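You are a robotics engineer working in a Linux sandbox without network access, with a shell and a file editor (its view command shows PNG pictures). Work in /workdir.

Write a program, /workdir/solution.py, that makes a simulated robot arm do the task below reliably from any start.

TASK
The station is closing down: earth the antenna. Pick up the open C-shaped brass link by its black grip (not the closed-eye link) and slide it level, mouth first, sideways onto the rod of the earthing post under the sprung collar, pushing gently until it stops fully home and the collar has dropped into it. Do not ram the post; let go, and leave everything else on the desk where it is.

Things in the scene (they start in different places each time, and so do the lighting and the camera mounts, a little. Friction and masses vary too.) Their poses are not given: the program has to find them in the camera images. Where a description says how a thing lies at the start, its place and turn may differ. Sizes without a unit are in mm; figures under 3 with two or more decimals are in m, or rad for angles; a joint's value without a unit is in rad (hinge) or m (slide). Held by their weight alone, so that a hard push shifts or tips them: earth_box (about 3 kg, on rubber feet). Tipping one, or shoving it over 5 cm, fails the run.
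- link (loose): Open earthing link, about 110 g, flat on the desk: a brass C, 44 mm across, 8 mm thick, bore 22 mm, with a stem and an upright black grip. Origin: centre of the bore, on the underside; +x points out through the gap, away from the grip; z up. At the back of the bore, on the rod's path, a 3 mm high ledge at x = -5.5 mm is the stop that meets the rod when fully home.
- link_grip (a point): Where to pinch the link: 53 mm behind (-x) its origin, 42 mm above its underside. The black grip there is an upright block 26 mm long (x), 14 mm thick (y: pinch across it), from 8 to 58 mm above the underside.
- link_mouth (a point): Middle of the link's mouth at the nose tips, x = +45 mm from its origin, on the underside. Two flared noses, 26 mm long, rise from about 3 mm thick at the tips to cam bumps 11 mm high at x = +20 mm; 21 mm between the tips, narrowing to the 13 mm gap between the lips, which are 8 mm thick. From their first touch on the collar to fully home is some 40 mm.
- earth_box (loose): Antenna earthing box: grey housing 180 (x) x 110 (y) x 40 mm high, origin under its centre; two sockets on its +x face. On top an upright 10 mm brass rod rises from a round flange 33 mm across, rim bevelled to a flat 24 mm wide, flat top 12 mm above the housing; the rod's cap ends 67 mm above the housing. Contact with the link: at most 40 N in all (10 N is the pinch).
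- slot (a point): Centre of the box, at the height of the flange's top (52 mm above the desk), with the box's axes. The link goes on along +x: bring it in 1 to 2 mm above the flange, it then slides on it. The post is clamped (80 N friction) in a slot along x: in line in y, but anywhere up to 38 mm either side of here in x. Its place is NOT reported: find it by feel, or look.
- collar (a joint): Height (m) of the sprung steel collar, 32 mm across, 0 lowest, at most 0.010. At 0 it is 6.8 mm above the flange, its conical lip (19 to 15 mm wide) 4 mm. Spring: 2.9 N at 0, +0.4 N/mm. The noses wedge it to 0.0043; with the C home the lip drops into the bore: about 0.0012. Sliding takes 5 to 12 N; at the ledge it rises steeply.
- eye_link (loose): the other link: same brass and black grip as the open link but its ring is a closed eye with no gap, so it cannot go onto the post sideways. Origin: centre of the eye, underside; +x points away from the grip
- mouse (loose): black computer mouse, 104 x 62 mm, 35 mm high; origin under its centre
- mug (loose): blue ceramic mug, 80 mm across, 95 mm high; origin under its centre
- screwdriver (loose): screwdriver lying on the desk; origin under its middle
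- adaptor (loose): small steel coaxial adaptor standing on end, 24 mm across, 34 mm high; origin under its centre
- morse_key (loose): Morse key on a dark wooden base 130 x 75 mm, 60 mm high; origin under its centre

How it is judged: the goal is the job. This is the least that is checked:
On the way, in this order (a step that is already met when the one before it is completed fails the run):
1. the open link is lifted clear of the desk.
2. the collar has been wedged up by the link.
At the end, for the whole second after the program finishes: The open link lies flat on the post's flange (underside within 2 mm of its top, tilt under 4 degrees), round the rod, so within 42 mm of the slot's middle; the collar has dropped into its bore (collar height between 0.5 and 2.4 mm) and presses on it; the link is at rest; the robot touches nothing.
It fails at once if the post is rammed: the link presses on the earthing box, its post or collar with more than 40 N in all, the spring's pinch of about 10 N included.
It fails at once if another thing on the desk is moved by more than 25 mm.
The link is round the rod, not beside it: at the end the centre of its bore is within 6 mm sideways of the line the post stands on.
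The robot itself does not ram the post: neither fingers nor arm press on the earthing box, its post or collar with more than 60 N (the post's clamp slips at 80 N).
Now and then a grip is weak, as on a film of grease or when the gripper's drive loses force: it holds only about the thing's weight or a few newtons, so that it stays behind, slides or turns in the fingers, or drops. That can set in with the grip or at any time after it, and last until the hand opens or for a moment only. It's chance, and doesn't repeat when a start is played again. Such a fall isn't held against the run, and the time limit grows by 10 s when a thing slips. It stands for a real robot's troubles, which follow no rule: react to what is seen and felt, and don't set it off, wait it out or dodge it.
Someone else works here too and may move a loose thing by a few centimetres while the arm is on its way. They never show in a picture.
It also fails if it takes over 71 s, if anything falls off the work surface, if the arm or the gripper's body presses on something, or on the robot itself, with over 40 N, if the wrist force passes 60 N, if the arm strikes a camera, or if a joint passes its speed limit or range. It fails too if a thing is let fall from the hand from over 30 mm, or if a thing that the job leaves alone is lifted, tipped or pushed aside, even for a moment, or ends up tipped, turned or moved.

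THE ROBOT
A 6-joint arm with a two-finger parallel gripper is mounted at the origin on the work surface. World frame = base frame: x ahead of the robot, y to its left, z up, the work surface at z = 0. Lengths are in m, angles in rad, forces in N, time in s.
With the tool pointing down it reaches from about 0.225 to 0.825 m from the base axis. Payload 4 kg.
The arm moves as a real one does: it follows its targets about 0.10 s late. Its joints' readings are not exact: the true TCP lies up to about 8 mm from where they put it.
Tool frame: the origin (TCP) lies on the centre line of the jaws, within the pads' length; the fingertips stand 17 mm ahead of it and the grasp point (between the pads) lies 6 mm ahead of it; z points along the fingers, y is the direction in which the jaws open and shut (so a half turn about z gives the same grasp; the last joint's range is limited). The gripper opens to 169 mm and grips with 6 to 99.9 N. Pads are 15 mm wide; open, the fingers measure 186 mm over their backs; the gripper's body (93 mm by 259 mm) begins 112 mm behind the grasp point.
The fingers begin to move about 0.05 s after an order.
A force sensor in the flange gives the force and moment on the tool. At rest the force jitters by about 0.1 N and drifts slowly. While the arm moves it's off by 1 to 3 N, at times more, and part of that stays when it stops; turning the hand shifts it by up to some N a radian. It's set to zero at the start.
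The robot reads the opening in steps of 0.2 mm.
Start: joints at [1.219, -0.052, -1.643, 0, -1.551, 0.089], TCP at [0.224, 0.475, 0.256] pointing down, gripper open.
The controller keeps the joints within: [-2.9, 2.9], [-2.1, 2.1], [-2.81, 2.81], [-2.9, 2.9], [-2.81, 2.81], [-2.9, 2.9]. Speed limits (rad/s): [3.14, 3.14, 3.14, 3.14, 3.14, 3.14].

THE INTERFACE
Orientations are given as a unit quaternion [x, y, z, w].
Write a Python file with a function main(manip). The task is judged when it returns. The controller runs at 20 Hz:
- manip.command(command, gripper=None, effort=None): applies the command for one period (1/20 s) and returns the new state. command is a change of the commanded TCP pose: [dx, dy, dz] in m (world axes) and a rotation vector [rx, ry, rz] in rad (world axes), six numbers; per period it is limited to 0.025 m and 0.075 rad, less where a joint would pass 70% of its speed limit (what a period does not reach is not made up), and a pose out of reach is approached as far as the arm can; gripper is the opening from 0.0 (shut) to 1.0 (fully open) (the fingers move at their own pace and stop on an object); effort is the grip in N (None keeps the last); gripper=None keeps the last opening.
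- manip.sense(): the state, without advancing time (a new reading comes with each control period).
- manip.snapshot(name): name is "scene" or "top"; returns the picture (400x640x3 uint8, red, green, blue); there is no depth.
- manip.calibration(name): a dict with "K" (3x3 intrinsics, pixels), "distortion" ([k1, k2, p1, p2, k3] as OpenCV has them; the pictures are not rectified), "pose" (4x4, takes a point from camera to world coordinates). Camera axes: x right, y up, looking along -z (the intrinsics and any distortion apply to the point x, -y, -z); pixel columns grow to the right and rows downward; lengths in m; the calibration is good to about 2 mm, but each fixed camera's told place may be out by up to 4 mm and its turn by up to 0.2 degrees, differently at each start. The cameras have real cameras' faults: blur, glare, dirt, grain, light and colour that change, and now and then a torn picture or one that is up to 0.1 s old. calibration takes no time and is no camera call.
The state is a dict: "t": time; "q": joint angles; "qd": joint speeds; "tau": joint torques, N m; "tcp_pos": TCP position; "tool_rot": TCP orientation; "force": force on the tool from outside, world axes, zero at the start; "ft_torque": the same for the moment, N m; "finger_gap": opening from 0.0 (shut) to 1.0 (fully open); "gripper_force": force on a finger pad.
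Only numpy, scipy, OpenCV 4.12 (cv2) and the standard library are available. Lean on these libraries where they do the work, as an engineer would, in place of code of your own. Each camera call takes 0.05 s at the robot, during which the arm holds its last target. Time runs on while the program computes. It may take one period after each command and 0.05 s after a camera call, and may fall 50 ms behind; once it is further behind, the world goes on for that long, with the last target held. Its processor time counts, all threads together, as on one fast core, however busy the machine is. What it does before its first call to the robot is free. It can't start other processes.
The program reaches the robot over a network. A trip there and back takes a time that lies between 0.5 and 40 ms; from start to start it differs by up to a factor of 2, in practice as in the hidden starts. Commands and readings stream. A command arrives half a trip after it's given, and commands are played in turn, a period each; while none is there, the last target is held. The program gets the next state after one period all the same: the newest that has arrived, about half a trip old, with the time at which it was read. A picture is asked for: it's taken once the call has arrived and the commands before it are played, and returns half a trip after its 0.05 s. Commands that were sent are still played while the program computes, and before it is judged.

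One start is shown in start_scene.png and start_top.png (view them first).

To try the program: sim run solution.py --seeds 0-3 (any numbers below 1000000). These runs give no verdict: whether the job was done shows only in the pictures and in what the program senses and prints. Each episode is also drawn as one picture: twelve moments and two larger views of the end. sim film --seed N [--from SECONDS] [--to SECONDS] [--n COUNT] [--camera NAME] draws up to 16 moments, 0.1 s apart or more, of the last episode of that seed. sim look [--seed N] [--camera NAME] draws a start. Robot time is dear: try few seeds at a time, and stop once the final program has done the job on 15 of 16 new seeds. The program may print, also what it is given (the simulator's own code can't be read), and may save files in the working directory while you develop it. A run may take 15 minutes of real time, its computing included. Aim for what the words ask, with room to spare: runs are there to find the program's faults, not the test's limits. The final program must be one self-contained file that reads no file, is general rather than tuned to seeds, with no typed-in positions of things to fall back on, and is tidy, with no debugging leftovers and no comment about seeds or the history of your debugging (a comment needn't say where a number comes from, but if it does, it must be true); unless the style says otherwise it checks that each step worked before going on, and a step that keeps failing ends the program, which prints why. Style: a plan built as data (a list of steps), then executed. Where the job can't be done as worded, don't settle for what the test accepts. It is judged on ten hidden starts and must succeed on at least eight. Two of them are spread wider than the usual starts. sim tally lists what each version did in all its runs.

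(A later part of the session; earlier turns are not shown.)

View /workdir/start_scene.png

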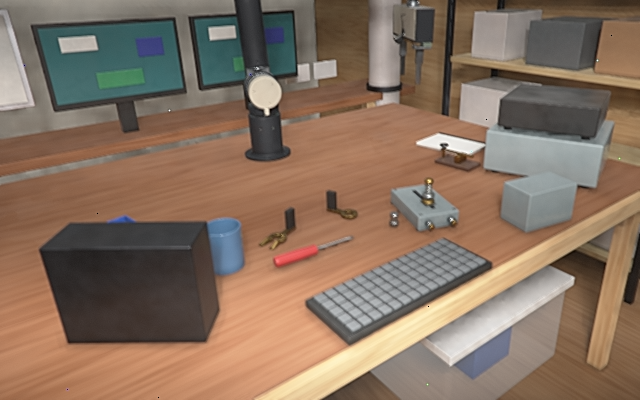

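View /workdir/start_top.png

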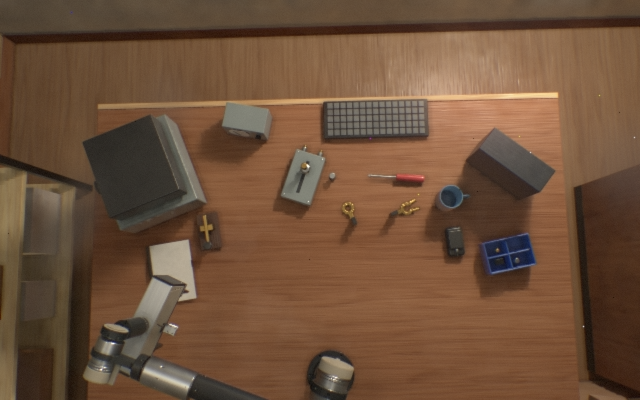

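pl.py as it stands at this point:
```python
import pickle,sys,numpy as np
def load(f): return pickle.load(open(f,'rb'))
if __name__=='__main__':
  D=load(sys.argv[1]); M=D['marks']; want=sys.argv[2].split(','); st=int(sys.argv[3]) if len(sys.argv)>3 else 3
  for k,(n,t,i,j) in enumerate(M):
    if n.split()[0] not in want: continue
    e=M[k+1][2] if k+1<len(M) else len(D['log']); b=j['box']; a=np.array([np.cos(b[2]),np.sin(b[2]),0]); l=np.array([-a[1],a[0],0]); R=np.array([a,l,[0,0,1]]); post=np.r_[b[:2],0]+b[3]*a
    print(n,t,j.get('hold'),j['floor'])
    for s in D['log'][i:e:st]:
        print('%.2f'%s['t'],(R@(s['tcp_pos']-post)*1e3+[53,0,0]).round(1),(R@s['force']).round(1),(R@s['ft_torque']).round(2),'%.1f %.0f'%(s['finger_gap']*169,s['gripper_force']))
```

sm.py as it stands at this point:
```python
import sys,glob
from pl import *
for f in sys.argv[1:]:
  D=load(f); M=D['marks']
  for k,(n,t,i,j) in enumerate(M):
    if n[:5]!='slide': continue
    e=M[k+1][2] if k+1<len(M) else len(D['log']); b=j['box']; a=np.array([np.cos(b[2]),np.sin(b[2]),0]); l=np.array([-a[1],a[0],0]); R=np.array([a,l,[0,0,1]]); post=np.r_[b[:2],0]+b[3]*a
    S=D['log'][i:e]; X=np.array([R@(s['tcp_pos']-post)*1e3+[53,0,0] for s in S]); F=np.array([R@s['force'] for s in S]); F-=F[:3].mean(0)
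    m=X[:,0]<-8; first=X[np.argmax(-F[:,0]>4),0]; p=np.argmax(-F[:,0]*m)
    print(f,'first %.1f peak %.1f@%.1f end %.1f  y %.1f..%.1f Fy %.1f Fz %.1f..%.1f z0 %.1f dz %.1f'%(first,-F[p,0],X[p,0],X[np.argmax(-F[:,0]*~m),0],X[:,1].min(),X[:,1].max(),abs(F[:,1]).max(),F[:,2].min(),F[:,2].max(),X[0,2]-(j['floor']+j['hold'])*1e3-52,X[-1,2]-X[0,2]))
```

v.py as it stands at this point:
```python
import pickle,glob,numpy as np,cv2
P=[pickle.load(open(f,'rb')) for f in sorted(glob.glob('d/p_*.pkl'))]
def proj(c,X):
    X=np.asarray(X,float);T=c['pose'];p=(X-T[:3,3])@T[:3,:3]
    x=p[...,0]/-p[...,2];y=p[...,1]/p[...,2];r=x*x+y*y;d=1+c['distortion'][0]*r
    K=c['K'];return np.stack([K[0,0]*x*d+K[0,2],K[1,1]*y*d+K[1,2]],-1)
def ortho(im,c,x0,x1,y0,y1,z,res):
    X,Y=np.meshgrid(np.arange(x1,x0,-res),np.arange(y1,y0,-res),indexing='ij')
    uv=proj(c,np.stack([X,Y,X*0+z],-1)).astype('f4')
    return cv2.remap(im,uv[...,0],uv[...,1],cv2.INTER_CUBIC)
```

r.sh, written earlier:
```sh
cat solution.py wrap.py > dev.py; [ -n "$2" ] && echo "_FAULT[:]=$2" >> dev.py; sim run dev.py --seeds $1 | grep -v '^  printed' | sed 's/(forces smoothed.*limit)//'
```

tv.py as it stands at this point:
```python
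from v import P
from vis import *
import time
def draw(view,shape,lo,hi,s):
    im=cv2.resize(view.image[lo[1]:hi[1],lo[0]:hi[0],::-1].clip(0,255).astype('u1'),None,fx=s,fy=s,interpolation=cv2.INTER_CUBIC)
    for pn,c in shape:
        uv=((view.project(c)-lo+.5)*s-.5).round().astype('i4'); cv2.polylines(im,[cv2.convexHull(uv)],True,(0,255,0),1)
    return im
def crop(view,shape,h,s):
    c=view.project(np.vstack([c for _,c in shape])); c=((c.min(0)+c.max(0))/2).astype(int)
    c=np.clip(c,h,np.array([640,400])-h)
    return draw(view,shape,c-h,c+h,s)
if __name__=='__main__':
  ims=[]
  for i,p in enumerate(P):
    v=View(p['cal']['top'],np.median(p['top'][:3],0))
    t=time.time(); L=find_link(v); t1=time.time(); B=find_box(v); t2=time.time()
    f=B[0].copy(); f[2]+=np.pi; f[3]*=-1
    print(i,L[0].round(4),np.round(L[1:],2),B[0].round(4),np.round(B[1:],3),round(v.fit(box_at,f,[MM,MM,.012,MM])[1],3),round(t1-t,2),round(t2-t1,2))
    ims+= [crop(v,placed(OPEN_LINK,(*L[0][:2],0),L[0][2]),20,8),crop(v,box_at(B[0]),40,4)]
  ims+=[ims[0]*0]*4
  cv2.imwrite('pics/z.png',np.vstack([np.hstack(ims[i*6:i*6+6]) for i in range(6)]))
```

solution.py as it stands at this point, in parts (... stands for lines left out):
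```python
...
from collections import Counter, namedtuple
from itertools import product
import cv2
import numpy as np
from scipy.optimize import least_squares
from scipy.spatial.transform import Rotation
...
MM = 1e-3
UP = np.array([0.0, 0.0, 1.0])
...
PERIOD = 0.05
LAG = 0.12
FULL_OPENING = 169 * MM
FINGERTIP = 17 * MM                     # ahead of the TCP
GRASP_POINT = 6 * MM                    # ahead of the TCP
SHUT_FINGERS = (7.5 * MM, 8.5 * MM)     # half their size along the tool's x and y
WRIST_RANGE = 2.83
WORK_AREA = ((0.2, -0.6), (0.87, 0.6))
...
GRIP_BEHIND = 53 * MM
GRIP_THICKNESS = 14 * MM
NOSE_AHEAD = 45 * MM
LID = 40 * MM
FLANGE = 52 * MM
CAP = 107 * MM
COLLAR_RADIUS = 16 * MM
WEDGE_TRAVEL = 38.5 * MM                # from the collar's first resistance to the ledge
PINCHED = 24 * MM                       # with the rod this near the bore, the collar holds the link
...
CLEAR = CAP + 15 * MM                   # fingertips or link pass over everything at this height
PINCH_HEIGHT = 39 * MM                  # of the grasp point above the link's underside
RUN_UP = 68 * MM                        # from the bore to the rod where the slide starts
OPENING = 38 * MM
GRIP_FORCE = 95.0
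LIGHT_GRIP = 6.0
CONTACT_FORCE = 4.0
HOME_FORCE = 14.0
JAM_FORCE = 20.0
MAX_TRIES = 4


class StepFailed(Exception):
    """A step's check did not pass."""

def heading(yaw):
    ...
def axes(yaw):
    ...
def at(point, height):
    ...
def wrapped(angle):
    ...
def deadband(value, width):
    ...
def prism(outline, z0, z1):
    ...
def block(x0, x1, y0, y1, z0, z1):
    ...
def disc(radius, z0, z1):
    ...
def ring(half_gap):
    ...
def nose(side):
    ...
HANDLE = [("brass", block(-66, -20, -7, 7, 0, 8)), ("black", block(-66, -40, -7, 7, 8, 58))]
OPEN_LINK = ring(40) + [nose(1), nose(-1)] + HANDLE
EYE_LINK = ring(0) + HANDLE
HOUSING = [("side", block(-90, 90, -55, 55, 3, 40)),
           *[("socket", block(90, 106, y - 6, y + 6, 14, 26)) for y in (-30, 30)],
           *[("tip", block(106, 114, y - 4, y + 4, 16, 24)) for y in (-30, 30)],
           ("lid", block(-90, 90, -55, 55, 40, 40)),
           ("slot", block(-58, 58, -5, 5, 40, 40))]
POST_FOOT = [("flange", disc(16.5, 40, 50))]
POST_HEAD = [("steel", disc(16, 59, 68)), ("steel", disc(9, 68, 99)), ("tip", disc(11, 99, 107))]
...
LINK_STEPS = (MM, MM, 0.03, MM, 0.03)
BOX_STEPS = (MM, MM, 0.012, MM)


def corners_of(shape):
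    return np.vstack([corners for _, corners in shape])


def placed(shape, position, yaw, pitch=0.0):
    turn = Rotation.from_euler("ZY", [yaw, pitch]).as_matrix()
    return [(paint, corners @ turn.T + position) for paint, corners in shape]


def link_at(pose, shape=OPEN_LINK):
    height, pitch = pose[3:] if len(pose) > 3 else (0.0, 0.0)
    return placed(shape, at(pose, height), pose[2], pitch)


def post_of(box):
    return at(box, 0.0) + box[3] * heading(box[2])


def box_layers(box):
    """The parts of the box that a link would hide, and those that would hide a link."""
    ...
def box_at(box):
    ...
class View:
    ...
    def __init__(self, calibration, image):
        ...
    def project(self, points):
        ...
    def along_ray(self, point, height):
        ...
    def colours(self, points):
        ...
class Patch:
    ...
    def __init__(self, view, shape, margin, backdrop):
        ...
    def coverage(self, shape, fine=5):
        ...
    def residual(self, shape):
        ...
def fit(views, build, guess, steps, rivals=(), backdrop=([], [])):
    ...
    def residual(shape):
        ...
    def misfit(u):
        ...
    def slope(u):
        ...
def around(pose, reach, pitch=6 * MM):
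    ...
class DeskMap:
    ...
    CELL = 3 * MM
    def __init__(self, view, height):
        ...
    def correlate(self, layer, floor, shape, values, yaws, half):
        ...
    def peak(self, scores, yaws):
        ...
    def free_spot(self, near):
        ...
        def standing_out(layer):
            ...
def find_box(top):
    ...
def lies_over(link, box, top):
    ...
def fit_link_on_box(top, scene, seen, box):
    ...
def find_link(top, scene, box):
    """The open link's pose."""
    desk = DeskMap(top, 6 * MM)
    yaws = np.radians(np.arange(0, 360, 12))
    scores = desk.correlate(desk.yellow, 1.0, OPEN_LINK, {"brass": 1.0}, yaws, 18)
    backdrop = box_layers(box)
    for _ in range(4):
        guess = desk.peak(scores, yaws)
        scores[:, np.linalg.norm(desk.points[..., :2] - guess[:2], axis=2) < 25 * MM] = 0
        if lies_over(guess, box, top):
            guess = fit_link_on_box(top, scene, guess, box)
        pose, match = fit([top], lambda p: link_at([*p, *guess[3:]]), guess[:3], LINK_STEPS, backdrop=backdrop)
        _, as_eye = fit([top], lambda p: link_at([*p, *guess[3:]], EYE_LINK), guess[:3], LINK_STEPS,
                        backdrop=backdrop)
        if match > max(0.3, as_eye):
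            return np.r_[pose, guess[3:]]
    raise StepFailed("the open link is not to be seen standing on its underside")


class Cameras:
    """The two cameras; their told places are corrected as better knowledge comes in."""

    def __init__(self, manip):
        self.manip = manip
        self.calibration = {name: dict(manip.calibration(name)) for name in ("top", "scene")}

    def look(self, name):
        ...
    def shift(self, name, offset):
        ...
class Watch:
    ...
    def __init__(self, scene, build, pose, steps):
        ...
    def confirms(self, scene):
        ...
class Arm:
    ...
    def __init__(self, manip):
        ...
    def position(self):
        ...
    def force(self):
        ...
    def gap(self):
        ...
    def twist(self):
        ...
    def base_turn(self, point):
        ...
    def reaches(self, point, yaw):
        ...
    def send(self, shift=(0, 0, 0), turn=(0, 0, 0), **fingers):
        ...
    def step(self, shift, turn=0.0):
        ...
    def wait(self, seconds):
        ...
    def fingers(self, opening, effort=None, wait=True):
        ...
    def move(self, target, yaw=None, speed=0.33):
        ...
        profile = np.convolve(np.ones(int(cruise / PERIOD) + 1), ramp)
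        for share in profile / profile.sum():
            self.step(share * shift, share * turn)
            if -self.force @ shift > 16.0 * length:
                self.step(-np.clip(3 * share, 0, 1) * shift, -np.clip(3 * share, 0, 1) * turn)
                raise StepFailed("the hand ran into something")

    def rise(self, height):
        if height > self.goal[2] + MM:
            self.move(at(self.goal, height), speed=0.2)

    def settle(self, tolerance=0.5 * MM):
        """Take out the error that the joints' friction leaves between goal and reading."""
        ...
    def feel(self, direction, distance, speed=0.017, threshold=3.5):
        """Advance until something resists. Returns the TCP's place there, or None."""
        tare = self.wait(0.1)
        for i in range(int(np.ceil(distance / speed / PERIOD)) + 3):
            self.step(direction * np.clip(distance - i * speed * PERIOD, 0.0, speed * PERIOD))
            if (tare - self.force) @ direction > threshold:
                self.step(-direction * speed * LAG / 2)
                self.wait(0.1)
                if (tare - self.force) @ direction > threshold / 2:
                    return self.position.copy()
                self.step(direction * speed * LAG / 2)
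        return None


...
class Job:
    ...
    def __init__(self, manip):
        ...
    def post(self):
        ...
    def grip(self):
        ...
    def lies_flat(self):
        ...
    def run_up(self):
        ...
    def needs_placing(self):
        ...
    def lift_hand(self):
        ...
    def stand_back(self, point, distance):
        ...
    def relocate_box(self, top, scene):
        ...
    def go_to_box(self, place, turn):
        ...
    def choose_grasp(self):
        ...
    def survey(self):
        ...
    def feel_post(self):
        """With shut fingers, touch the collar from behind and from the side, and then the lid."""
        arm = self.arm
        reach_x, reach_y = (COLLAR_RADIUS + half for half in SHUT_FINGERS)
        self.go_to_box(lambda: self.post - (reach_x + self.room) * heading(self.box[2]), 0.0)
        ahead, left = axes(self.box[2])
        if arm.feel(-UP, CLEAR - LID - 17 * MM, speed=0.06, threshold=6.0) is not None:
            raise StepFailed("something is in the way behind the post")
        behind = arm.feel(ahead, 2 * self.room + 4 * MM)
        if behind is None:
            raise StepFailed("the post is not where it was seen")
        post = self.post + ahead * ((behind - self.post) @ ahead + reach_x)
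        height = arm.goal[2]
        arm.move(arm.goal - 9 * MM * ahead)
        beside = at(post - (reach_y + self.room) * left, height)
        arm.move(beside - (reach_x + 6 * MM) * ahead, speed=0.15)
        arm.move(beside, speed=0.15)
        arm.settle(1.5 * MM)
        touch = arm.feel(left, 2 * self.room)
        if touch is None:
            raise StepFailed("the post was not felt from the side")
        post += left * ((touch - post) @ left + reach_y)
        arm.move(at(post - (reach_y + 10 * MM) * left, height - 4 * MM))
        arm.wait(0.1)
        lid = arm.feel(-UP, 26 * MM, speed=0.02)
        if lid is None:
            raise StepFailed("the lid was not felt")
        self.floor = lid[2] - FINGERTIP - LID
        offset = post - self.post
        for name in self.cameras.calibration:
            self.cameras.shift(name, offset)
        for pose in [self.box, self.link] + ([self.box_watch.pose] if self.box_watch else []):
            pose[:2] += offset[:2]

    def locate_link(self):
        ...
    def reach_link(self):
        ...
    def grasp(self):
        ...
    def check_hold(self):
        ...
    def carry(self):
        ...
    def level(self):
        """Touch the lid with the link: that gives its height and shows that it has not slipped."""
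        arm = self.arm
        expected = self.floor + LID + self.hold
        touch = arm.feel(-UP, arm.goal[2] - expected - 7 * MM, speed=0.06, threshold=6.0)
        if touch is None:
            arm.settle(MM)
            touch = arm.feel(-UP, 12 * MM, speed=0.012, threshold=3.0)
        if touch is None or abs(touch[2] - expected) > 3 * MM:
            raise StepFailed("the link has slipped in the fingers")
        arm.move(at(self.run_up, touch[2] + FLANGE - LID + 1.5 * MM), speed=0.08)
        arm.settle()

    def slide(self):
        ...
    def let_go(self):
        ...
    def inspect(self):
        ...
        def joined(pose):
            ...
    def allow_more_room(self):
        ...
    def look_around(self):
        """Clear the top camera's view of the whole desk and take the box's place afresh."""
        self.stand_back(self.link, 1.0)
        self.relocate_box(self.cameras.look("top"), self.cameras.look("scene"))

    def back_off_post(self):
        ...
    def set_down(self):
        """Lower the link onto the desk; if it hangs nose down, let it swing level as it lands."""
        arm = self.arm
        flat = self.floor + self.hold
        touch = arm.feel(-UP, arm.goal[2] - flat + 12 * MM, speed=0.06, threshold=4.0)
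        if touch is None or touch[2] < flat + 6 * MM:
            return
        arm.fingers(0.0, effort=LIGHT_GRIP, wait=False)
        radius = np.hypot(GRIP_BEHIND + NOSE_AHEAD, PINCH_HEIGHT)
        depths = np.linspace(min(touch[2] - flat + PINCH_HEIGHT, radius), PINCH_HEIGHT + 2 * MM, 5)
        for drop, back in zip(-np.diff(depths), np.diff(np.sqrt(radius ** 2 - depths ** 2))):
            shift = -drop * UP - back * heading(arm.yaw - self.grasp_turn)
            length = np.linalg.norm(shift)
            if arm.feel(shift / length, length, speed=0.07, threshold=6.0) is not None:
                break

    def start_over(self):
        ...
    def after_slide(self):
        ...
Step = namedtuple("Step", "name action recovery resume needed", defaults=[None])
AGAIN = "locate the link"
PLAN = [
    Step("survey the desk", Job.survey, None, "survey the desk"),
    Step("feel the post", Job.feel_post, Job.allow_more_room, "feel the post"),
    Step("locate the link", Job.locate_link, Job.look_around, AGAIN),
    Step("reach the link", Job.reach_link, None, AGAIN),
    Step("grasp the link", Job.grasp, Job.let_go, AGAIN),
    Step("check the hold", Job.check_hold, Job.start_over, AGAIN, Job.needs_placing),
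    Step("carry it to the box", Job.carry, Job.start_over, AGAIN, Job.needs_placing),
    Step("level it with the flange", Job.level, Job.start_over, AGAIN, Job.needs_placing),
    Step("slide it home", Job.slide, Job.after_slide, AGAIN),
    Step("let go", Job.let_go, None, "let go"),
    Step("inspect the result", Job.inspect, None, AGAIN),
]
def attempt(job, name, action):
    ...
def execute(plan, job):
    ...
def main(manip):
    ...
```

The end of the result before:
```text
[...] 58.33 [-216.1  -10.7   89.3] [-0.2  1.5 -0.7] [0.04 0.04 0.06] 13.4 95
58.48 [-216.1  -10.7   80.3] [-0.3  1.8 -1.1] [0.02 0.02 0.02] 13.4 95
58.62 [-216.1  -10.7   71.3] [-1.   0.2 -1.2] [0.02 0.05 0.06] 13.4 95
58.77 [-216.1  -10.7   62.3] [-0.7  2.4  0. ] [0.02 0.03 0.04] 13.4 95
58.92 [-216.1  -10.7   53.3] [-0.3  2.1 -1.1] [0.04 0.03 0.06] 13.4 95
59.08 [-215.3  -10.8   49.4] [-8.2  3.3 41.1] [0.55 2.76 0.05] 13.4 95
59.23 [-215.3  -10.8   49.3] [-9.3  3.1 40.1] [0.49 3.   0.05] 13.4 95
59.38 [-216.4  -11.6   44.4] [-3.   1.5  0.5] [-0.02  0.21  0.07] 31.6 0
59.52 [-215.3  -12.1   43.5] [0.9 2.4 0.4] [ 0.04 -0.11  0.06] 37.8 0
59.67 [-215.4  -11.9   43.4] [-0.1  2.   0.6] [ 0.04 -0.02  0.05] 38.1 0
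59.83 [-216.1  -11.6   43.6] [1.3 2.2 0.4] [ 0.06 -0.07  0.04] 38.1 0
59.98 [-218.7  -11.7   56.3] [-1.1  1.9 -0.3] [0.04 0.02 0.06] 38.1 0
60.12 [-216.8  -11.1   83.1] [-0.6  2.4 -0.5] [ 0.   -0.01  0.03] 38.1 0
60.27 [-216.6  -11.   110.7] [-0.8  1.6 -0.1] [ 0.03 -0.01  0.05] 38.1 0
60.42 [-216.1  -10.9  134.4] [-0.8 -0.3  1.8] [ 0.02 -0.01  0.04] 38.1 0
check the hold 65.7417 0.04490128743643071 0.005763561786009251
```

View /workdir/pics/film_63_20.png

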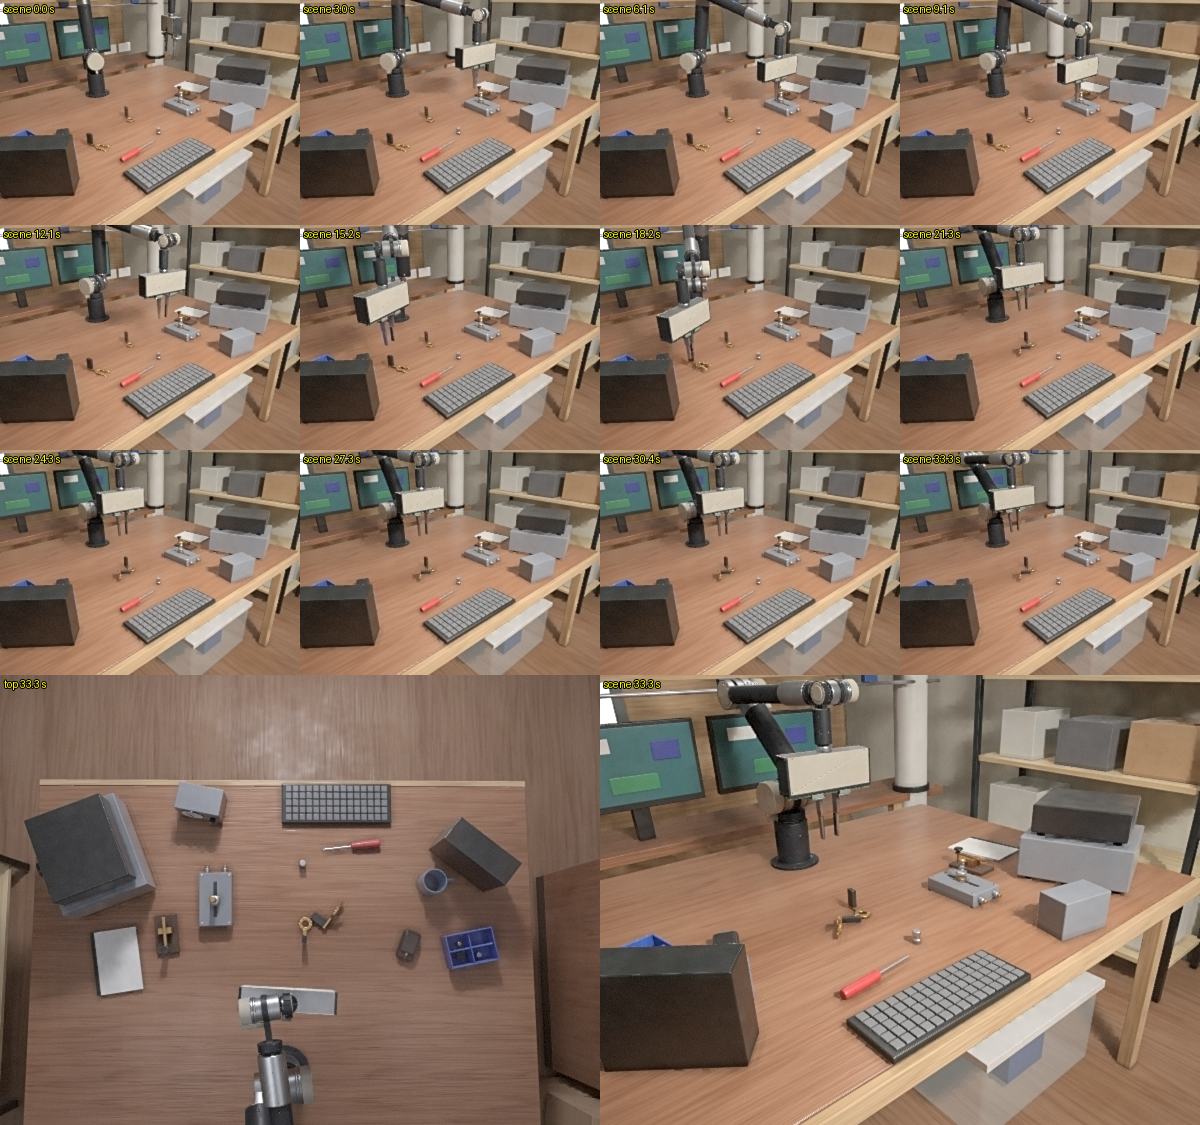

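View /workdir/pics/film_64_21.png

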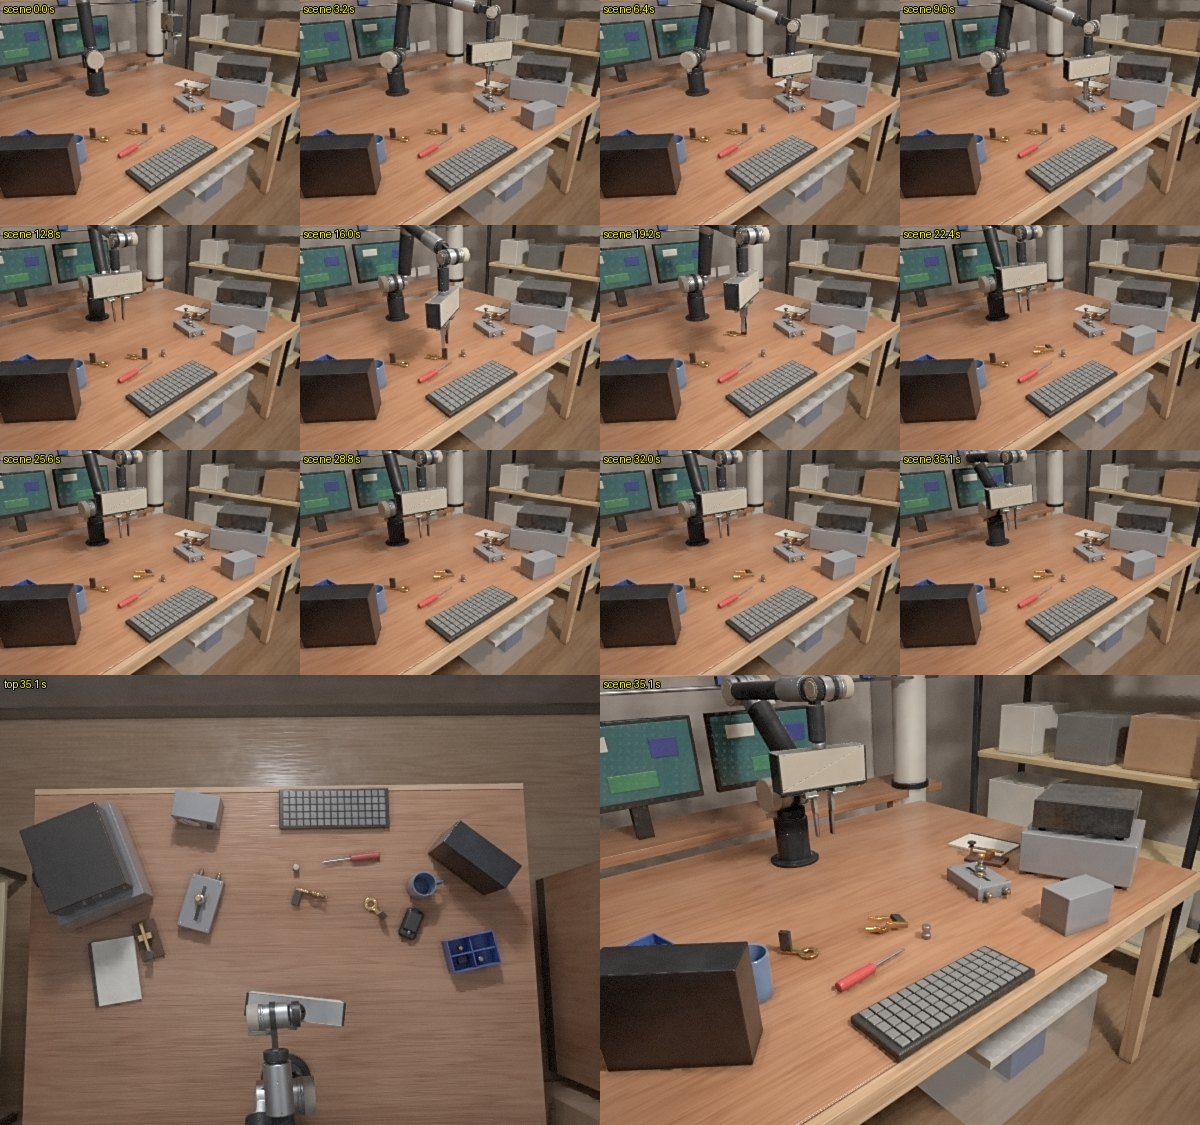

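```bash
cd /workdir; cat > tt.py <<'E'
from solution import *
from pl import load
from tv import crop
def tip(p):
    R=Rotation.from_euler('ZYX',[p[2],p[4],p[3]]).as_matrix()
    sh=[(a,c@R.T) for a,c in OPEN_LINK]; z=corners_of(sh)[:,2].min()
    return [(a,c+[p[0],p[1],-z]) for a,c in sh]
ims=[]
for f,c0 in(('d/r_221728128.pkl',(.55,-.05)),('d/r_221814770.pkl',(.6,-.05))):
    D=load(f); t=[View(s[2],s[3]) for s in D['shots'] if s[1]=='top'][-1]; s=[View(s[2],s[3]) for s in D['shots'] if s[1]=='scene'][-1]
    dm=DeskMap(t,.02); yaws=np.radians(np.arange(0,360,12))
    for side in(1,-1):
        sh=tip([0,0,0,side*1.85,0])
        sc=dm.correlate(dm.yellow,1.,sh,{'brass':1.},yaws,24)+dm.correlate(dm.bright,4.,sh,{'black':-1.},yaws,24)
        g=dm.peak(sc,yaws); p,m=fit([t,s],tip,[*g,side*1.85,0],(MM,MM,.03,.05,.03)); print(side,sc.max(),g,p.round(3),m)
        ims+=[crop(t,tip(p),25,9),crop(s,tip(p),25,9)]
cv2.imwrite('pics/z.png',np.vstack([np.hstack(ims[:4]),np.hstack(ims[4:])]))
E
python3 tt.py; mkdir -p keep; cp d/r_221728128.pkl d/r_221814770.pkl d/r_221959753.pkl d/r_222067002.pkl keep; cp solution.py s0.py
for h in 0.3 2.7; do sed "s/LID + 1.5 \* MM/LID + $h * MM/" s0.py > x.py; cat wrap.py >> x.py; sim run x.py --seeds 14 | grep -o 'd/r_[0-9]*.pkl' | xargs python3 sm.py; done
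```

View /workdir/pics/z.png

```text
1 1.0341327 [ 0.53       -0.168       5.65486678] [ 0.524 -0.165  5.674  1.652 -0.212] 0.40388827061837185
-1 1.1023636 [ 0.515      -0.165       5.65486678] [ 0.523 -0.172  5.662 -1.659 -0.197] 0.46197471647225774
1 1.2094266 [ 0.611      -0.108       4.39822972] [ 0.613 -0.104  4.409  1.783 -0.119] 0.6367422657144046
-1 1.0845389 [ 0.566      -0.297       1.04719755] [ 0.571 -0.292  1.049 -0.985 -0.205] 0.3646627758893437
d/r_222218638.pkl first -34.2 peak 16.0@-27.6 end 4.6  y -0.6..0.9 Fy 1.6 Fz -5.3..6.0 z0 2.0 dz 0.4
d/r_222293584.pkl first -34.4 peak 15.0@-27.4 end 4.6  y -0.6..0.9 Fy 1.3 Fz -5.7..4.2 z0 4.4 dz -1.9
```

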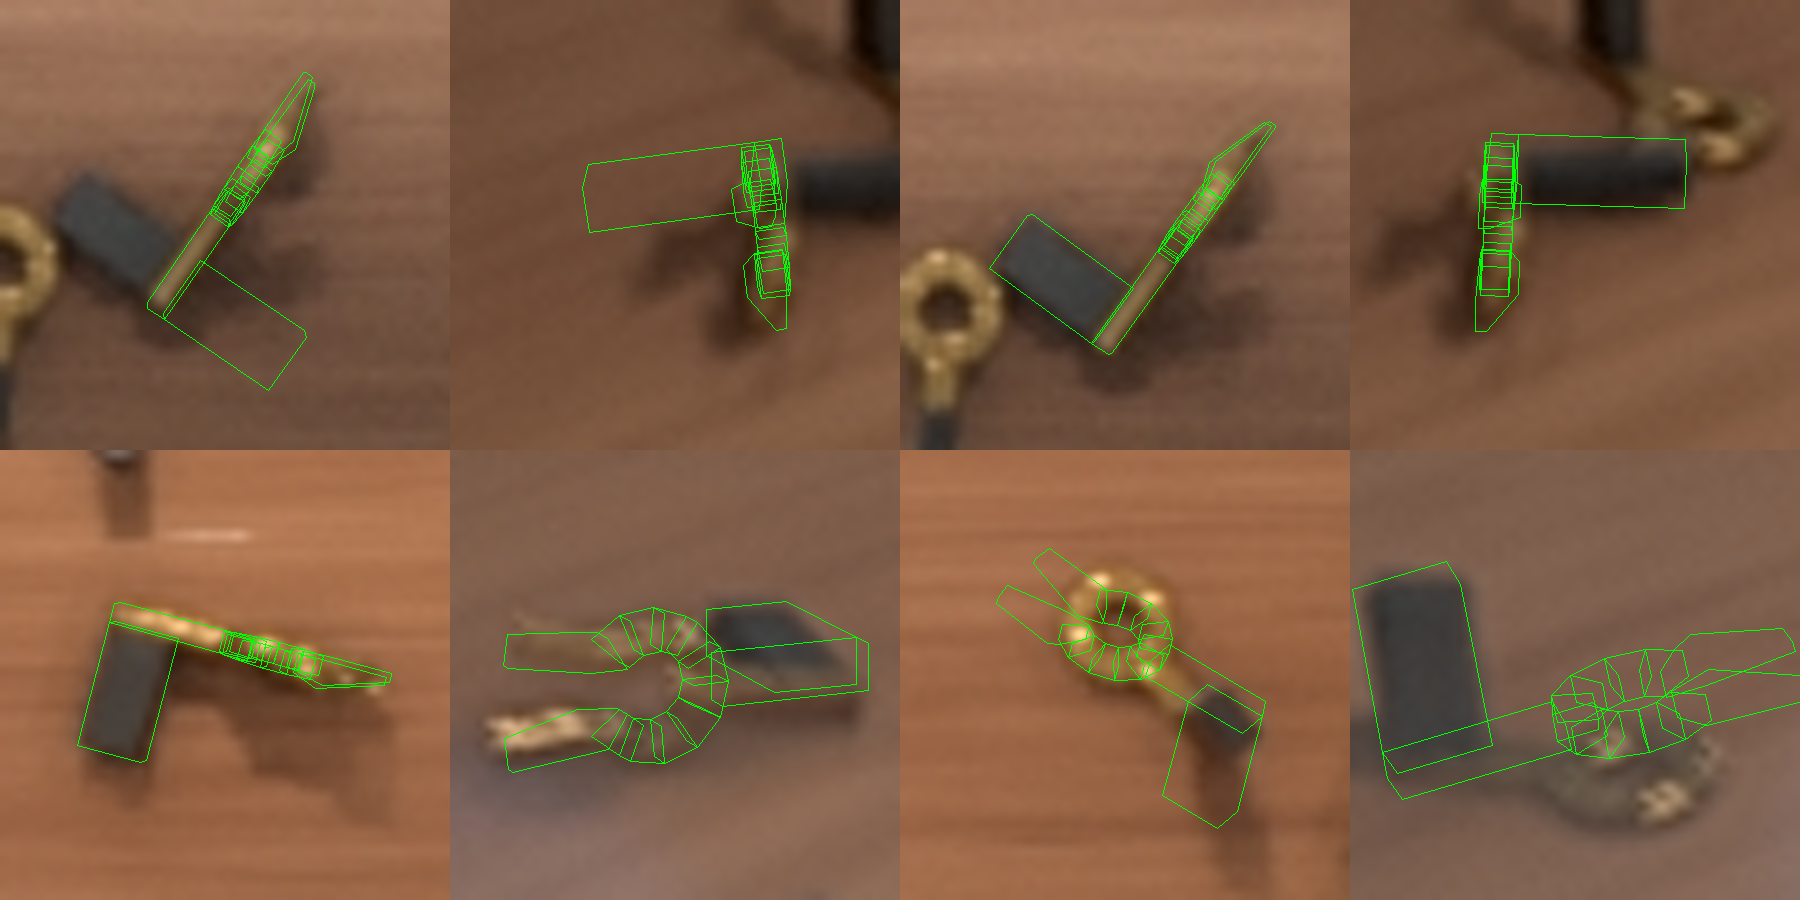

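```bash
cd /workdir; python3 - <<'E'
s=open('solution.py').read()
def rep(a,b):
    global s
    assert s.count(a)==1,a
    s=s.replace(a,b)
rep('''def placed(shape, position, yaw, pitch=0.0):
    turn = Rotation.from_euler("ZY", [yaw, pitch]).as_matrix()
''','''def placed(shape, position, yaw, pitch=0.0, roll=0.0):
    turn = Rotation.from_euler("ZYX", [yaw, pitch, roll]).as_matrix()
''')
rep('''def post_of(box):''','''def on_its_side(side):
    """The link fallen over, resting on its ring and its grip; side is +1 with the grip to the right."""
    shape = placed(OPEN_LINK, np.zeros(3), 0.0, np.radians(-10), side * np.radians(97))
    return placed(shape, -corners_of(shape)[:, 2].min() * UP, 0.0)


def post_of(box):''')
rep('''class Cameras:''','''def find_fallen_link(top, box):
    """The pose and side of an open link that lies on its side, or None."""
    desk = DeskMap(top, 20 * MM)
    yaws = np.radians(np.arange(0, 360, 10))
    found = []
    for side in (1, -1):
        shape = on_its_side(side)
        scores = np.minimum(desk.correlate(desk.yellow, 1.0, shape, {"brass": 1.0}, yaws, 27),
                            desk.correlate(desk.grey, 0.1, shape, {"black": 1.0}, yaws, 27))
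        pose, match = fit([top], lambda p: link_at(p, shape), desk.peak(scores, yaws), LINK_STEPS,
                          backdrop=box_layers(box))
        found.append((match, scores.max(), pose, side))
    match, score, pose, side = max(found, key=lambda option: option[0])
    print(found)
    return (pose, side) if match > 0.4 and score > 0.35 else None


class Cameras:''')
rep('''            if (tare - self.force) @ direction > threshold:
                self.step(-direction * speed * LAG / 2)
                self.wait(0.1)
                if (tare - self.force) @ direction > threshold / 2:
                    return self.position.copy()
                self.step(direction * speed * LAG / 2)
''','''            if (tare - self.force) @ direction > threshold:
                place = self.position.copy()
                self.step(-direction * speed * LAG)
                if (tare - self.force) @ direction > 0.7 * threshold:
                    return place
                self.step(direction * speed * LAG)
''')
rep('''    def rise(self''','''    def lower(self, height, tolerance):
        """Go down onto a surface expected at a TCP height. Returns the height of the touch, or None."""
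        touch = self.feel(-UP, self.goal[2] - height - tolerance, speed=0.04, threshold=5.0)
        if touch is None:
            self.settle(MM)
            touch = self.feel(-UP, 2 * tolerance + 2 * MM, speed=0.012, threshold=3.0)
        return None if touch is None else touch[2]

    def rise(self''')
rep('''        touch = arm.feel(-UP, arm.goal[2] - expected - 7 * MM, speed=0.06, threshold=6.0)
        if touch is None:
            arm.settle(MM)
            touch = arm.feel(-UP, 12 * MM, speed=0.012, threshold=3.0)
        if touch is None or abs(touch[2] - expected) > 3 * MM:''','''        touch = arm.lower(expected, 5 * MM)
        if touch is None or abs(touch - expected) > 3 * MM:''')
rep("touch[2] + FLANGE","touch + FLANGE")
rep('''        touch = arm.feel(-UP, arm.goal[2] - flat + 12 * MM, speed=0.06, threshold=4.0)
        if touch is None or touch[2] < flat + 6 * MM:''','''        touch = arm.lower(flat, 5 * MM) if arm.goal[2] > flat + 2 * MM else None
        if touch is None or touch < flat + 6 * MM:''')
rep("min(touch[2] - flat","min(touch - flat")
rep("speed=0.07, threshold=6.0","speed=0.04, threshold=6.0")
rep("17 * MM, speed=0.06, threshold=6.0","17 * MM, speed=0.05, threshold=6.0")
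rep("JAM_FORCE = 20.0","JAM_FORCE = 22.0")
rep('''        """Clear the top camera's view of the whole desk and take the box's place afresh."""
        self.stand_back(self.link, 1.0)
        self.relocate_box(self.cameras.look("top"), self.cameras.look("scene"))
''','''        """Clear the top camera's view of the whole desk, and stand the link up if it has fallen over."""
        self.stand_back(self.link, np.inf)
        top = self.cameras.look("top")
        fallen = find_fallen_link(top, self.box)
        if fallen:
            self.stand_up(*fallen)
        else:
            self.relocate_box(top, self.cameras.look("scene"))

    def stand_up(self, pose, side):
        """Nudge the top of the ring with shut fingers, until the link falls back on its underside."""
        arm = self.arm
        across = side * axes(pose[2])[1]
        self.link = np.r_[pose[:2] + 22 * MM * across[:2], pose[2]]
        arm.fingers(0.0, effort=20.0, wait=False)
        square = arm.yaw + wrapped(4 * (pose[2] - arm.yaw)) / 4
        arm.move(at(pose, arm.goal[2]) - 32 * MM * across, square)
        arm.move(at(arm.goal, self.floor + 70 * MM + FINGERTIP), speed=0.2)
        arm.settle(2 * MM)
        if arm.feel(-UP, 44 * MM, speed=0.05, threshold=6.0) is None:
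            arm.feel(across, 55 * MM, speed=0.05, threshold=6.0)
            arm.wait(0.3)
        self.lift_hand()
''')
open('solution.py','w').write(s)
E
cat > tt.py <<'E'
from solution import *
from pl import load
from v import P
import time
for f in('keep/r_221728128.pkl','keep/r_221814770.pkl'):
    D=load(f)
    for s in [s for s in D['shots'] if s[1]=='top'][-2:]:
        t0=time.time();print(find_fallen_link(View(s[2],s[3]),s[4]),time.time()-t0)
for p in P:
    t=View(p['cal']['top'],np.median(p['top'][:3],0)); find_fallen_link(t,find_box(t))
E
OMP_NUM_THREADS=1 python3 tt.py | sed 's/np.float[0-9]*//g; s/\(\.[0-9][0-9]\)[0-9]*/\1/g'
```

```text
[((0.19), (0.42), array([0.45, 0.40, 6.14]), 1), ((0.68), (0.75), array([ 0.52, -0.17,  5.63]), -1)]
(array([ 0.52, -0.17,  5.63]), -1) 0.56
[((0.18), (0.42), array([0.45, 0.40, 6.25]), 1), ((0.63), (0.70), array([ 0.52, -0.17,  5.63]), -1)]
(array([ 0.52, -0.17,  5.63]), -1) 0.51
[((0.74), (0.66), array([ 0.61, -0.10,  4.40]), 1), ((0.26), (0.42), array([0.40, 0.08, 2.86]), -1)]
(array([ 0.61, -0.10,  4.40]), 1) 0.53
[((0.73), (0.66), array([ 0.61, -0.10,  4.40]), 1), ((0.18), (0.36), array([0.49, 0.46, 0.23]), -1)]
(array([ 0.61, -0.10,  4.40]), 1) 0.52
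[((0.17), (0.44), array([0.54, 0.42, 3.27]), 1), ((0.24), (0.46), array([0.52 , 0.40, 0.50]), -1)]
[((0.21), (0.38), array([0.48, 0.41, 6.05]), 1), ((0.34), (0.43), array([0.48, 0.40, 0.28]), -1)]
[((0.25), (0.46), array([ 0.55 , -0.10,  1.21]), 1), ((0.19), (0.49), array([ 0.57, -0.10,  1.73]), -1)]
[((0.15), (0.37), array([0.48, 0.46, 4.97]), 1), ((0.31), (0.39), array([0.50 , 0.42, 0.64]), -1)]
[((0.21), (0.42), array([0.49, 0.41, 0.16]), 1), ((0.29), (0.49), array([0.49, 0.40, 0.82]), -1)]
[((0.16), (0.42), array([0.47, 0.40, 0.14]), 1), ((0.23), (0.45), array([0.48 , 0.40, 0.46  ]), -1)]
[((0.24), (0.45), array([0.45, 0.39 , 5.89]), 1), ((0.32), (0.52), array([0.45, 0.38 , 0.17 ]), -1)]
[((0.17), (0.33), array([0.45 , 0.41 , 0.14]), 1), ((0.22), (0.37), array([0.45, 0.40, 0.74]), -1)]
[((0.24), (0.41), array([0.47, 0.40, 6.16]), 1), ((0.31), (0.50), array([0.47, 0.39, 0.34]), -1)]
[((0.20), (0.37), array([0.41, 0.40, 0.27]), 1), ((0.25), (0.50), array([0.42, 0.39, 0.68]), -1)]
[((0.24), (0.44), array([0.47, 0.41, 5.64]), 1), ((0.30), (0.41), array([ 0.46,  0.39, -0.04]), -1)]
[((0.26), (0.50), array([0.47, 0.41, 0.33]), 1), ((0.28), (0.49), array([0.47, 0.39, 0.68]), -1)]
[((0.11), (0.41), array([0.46, 0.47, 5.05 ]), 1), ((0.17), (0.41), array([0.45, 0.45, 5.51]), -1)]
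[((0.23), (0.42), array([ 0.63, -0.10,  4.02]), 1), ((0.31), (0.51), array([0.46, 0.41, 0.41 ]), -1)]
[((0.17), (0.36), array([ 0.42, -0.43,  2.48]), 1), ((0.27), (0.41), array([0.49, 0.42, 0.80]), -1)]
[((0.21), (0.44), array([0.51, 0.40, 6.01]), 1), ((0.35), (0.48), array([0.51, 0.40, 0.38]), -1)]
```

```bash
cd /workdir; python3 - <<'E'
s=open('solution.py').read()
s=s.replace('''        found.append((match, scores.max(), pose, side))
    match, score, pose, side = max(found, key=lambda option: option[0])
    print(found)
    return (pose, side) if match > 0.4 and score > 0.35 else None''','''        found.append((match, pose, side))
    match, pose, side = max(found, key=lambda option: option[0])
    return (pose, side) if match > 0.45 else None''').replace("max(0.3, as_eye)","max(0.36, as_eye)")
open('solution.py','w').write(s)
E
rm d/r_*; sh r.sh 20 "['carry',30,22,8]"; sh r.sh 21 "['carry',24,14.3,5]"; sh r.sh 24 "['carry',28,14.0,1]";  sh r.sh 25 "['level',30,16,8]"; sh r.sh 26 "['slide',52,16,12]"
```

```text
seed 20: ran (50.69 s, 1.34 s of it while the program computed)
  peaks : {'wrist_N': 15.44, 'joint_speed': 0.45}; upsets: ['link was moved 26 mm at 12.8 s']
       shift [5.1 6.1 0. ]
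       FAULT 19.2417
    19.8 s, carry it to the box: the link has slipped out of the fingers
    21.2 s, locate the link: the open link is not to be seen standing on its underside
    The link is home on the post.
    d/r_222465675.pkl survey@0 feel@0 locate@11 reach@13 grasp@16 check@18 carry@18 locate@20 locate@29 reach@30 grasp@32 check@34 carry@34 level@37 slide@41 let@47 inspect@48
       floor 5.2 box [ 0.569  0.231  0.014 -0.007] bore-post [0.8 0.3] match 0.61
seed 20 drawn, picture: /workdir/pics/film_69_20.png
1 run
seed 21: ran (53.08 s, 1.64 s of it while the program computed)
  peaks : {'wrist_N': 13.83, 'joint_speed': 0.43}
       shift [-0.5 -4.9  0. ]
       FAULT 19.275
    19.7 s, carry it to the box: the link has slipped out of the fingers
    21.7 s, locate the link: the open link is not to be seen standing on its underside
    The link is home on the post.
    d/r_222573693.pkl survey@0 feel@0 locate@10 reach@13 grasp@16 check@18 carry@18 locate@20 locate@30 reach@31 grasp@33 check@36 carry@36 level@38 slide@42 let@48 inspect@49
       floor 5.4 box [ 0.583  0.275 -0.282  0.009] bore-post [ 2.2 -0.5] match 0.48
seed 21 drawn, picture: /workdir/pics/film_70_21.png
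1 run
seed 24: ran (34.47 s, 0.9 s of it while the program computed)
  peaks : {'wrist_N': 15.57, 'joint_speed': 0.43}; upsets: ['link was moved 35 mm at 2.5 s']
       shift [ 8.9 -6.2  0. ]
       FAULT 19.375
    The link is home on the post.
    d/r_222652451.pkl survey@0 feel@0 locate@11 reach@13 grasp@16 check@18 carry@18 level@21 slide@24 let@31 inspect@32
       floor 5.6 box [0.638 0.079 0.011 0.005] bore-post [ 2.  -0.4] match 0.53
seed 24 drawn, picture: /workdir/pics/film_71_24.png
1 run
seed 25: ran (55.15 s, 1.47 s of it while the program computed)
  peaks : {'wrist_N': 14.4, 'joint_speed': 0.4}
       shift [9.4 1.5 0. ]
       FAULT 21.9417
    22.5 s, level it with the flange: the link has slipped out of the fingers
       link [ 0.578  0.13  -0.103  0.028 -0.445]
    28.2 s, check the hold: the link lay on the box, so it may not be level in the hand
    The link is home on the post.
    d/r_222767577.pkl survey@0 feel@0 locate@11 reach@14 grasp@15 check@18 carry@18 level@20 locate@23 reach@24 grasp@26 check@28 locate@35 reach@36 grasp@38 check@40 carry@40 level@41 slide@45 let@52 inspect@52
       floor 5.7 box [ 0.694  0.121 -0.091 -0.038] bore-post [1.1 0.3] match 0.59
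seed 25 drawn, picture: /workdir/pics/film_72_25.png
1 run
seed 26: ran (66.74 s, 1.66 s of it while the program computed)
  peaks : {'wrist_N': 16.06, 'joint_speed': 0.44}
       shift [8.9 0.9 0. ]
       FAULT 29.15
    29.9 s, slide it home: the link has slipped out of the fingers
       link [ 0.53   0.199  0.12   0.049 -0.156]
    37.6 s, check the hold: the link lay on the box, so it may not be level in the hand
    The link is home on the post.
    d/r_222917173.pkl survey@0 feel@0 locate@11 reach@14 grasp@17 check@19 carry@19 level@22 slide@27 locate@32 reach@33 grasp@36 check@38 locate@46 reach@47 grasp@49 check@51 carry@51 level@53 slide@57 let@63 inspect@64
       floor 5.2 box [0.54  0.2   0.141 0.023] bore-post [0.4 0.4] match 0.64
seed 26 drawn, picture: /workdir/pics/film_73_26.png
1 run
```

```bash
cd /workdir; sh r.sh 24 "['carry',28,14.0,2]"; sh r.sh 27 "['carry',1,0,1000]"; sh r.sh 28 "['slide',66,0,1000]"
```

```text
seed 24: ran (50.78 s, 1.12 s of it while the program computed)
  peaks : {'wrist_N': 14.39, 'joint_speed': 0.43}; upsets: ['link was moved 35 mm at 2.6 s']
       shift [ 8.8 -6.2  0. ]
       FAULT 19.3667
    22.9 s, level it with the flange: the link has slipped in the fingers
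    The link is home on the post.
    d/r_223028951.pkl survey@0 feel@0 locate@11 reach@13 grasp@16 check@18 carry@18 level@21 locate@30 reach@31 grasp@33 check@35 carry@35 level@37 slide@41 let@47 inspect@48
       floor 5.6 box [0.638 0.079 0.011 0.005] bore-post [1.9 0.6] match 0.50
seed 24 drawn, picture: /workdir/pics/film_74_24.png
1 run
seed 27: ran (74.86 s, 1.83 s of it while the program computed)
  peaks : {'wrist_N': 15.22, 'joint_speed': 0.44}; upsets: ['link was moved 32 mm at 12.6 s']
       shift [4.3 5.7 0. ]
       FAULT 17.7917
    30.6 s, slide it home: the link has slipped out of the fingers
       link [ 0.605  0.211  6.126  0.048 -0.166]
    39.9 s, grasp the link: the grip has no force
       link [ 0.605  0.211  6.13   0.049 -0.182]
    45.6 s, check the hold: the link lay on the box, so it may not be level in the hand
    The link is home on the post.
    d/r_223182493.pkl survey@0 feel@0 locate@11 reach@13 grasp@16 check@18 carry@18 level@22 slide@26 locate@34 reach@35 grasp@38 locate@41 reach@42 grasp@44 check@46 locate@54 reach@55 grasp@57 check@59 carry@59 level@61 slide@65 let@71 inspect@72
       floor 5.6 box [ 0.608  0.208 -0.112  0.032] bore-post [0.6 0.4] match 0.51
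seed 27 drawn, picture: /workdir/pics/film_75_27.png
1 run
seed 28: ran (53.75 s, 2.05 s of it while the program computed)
  peaks : {'wrist_N': 14.73, 'joint_speed': 0.43}
       shift [ 7.3 -1.7  0. ]
    17.8 s, grasp the link: the grip has no force
       FAULT 35.8833
    38.4 s, slide it home: the hand goes on without the link
       link [ 0.524  0.263  5.968  0.053 -0.047]
    The link is home on the post.
    d/r_223272957.pkl survey@0 feel@0 locate@10 reach@13 grasp@15 locate@19 reach@20 grasp@23 check@25 carry@25 level@29 slide@33 locate@41 reach@43 grasp@45 slide@48 let@50 inspect@51
       floor 4.9 box [ 0.555  0.253 -0.316 -0.035] bore-post [ 1.1 -0.5] match 0.51
seed 28 drawn, picture: /workdir/pics/film_76_28.png
1 run
```

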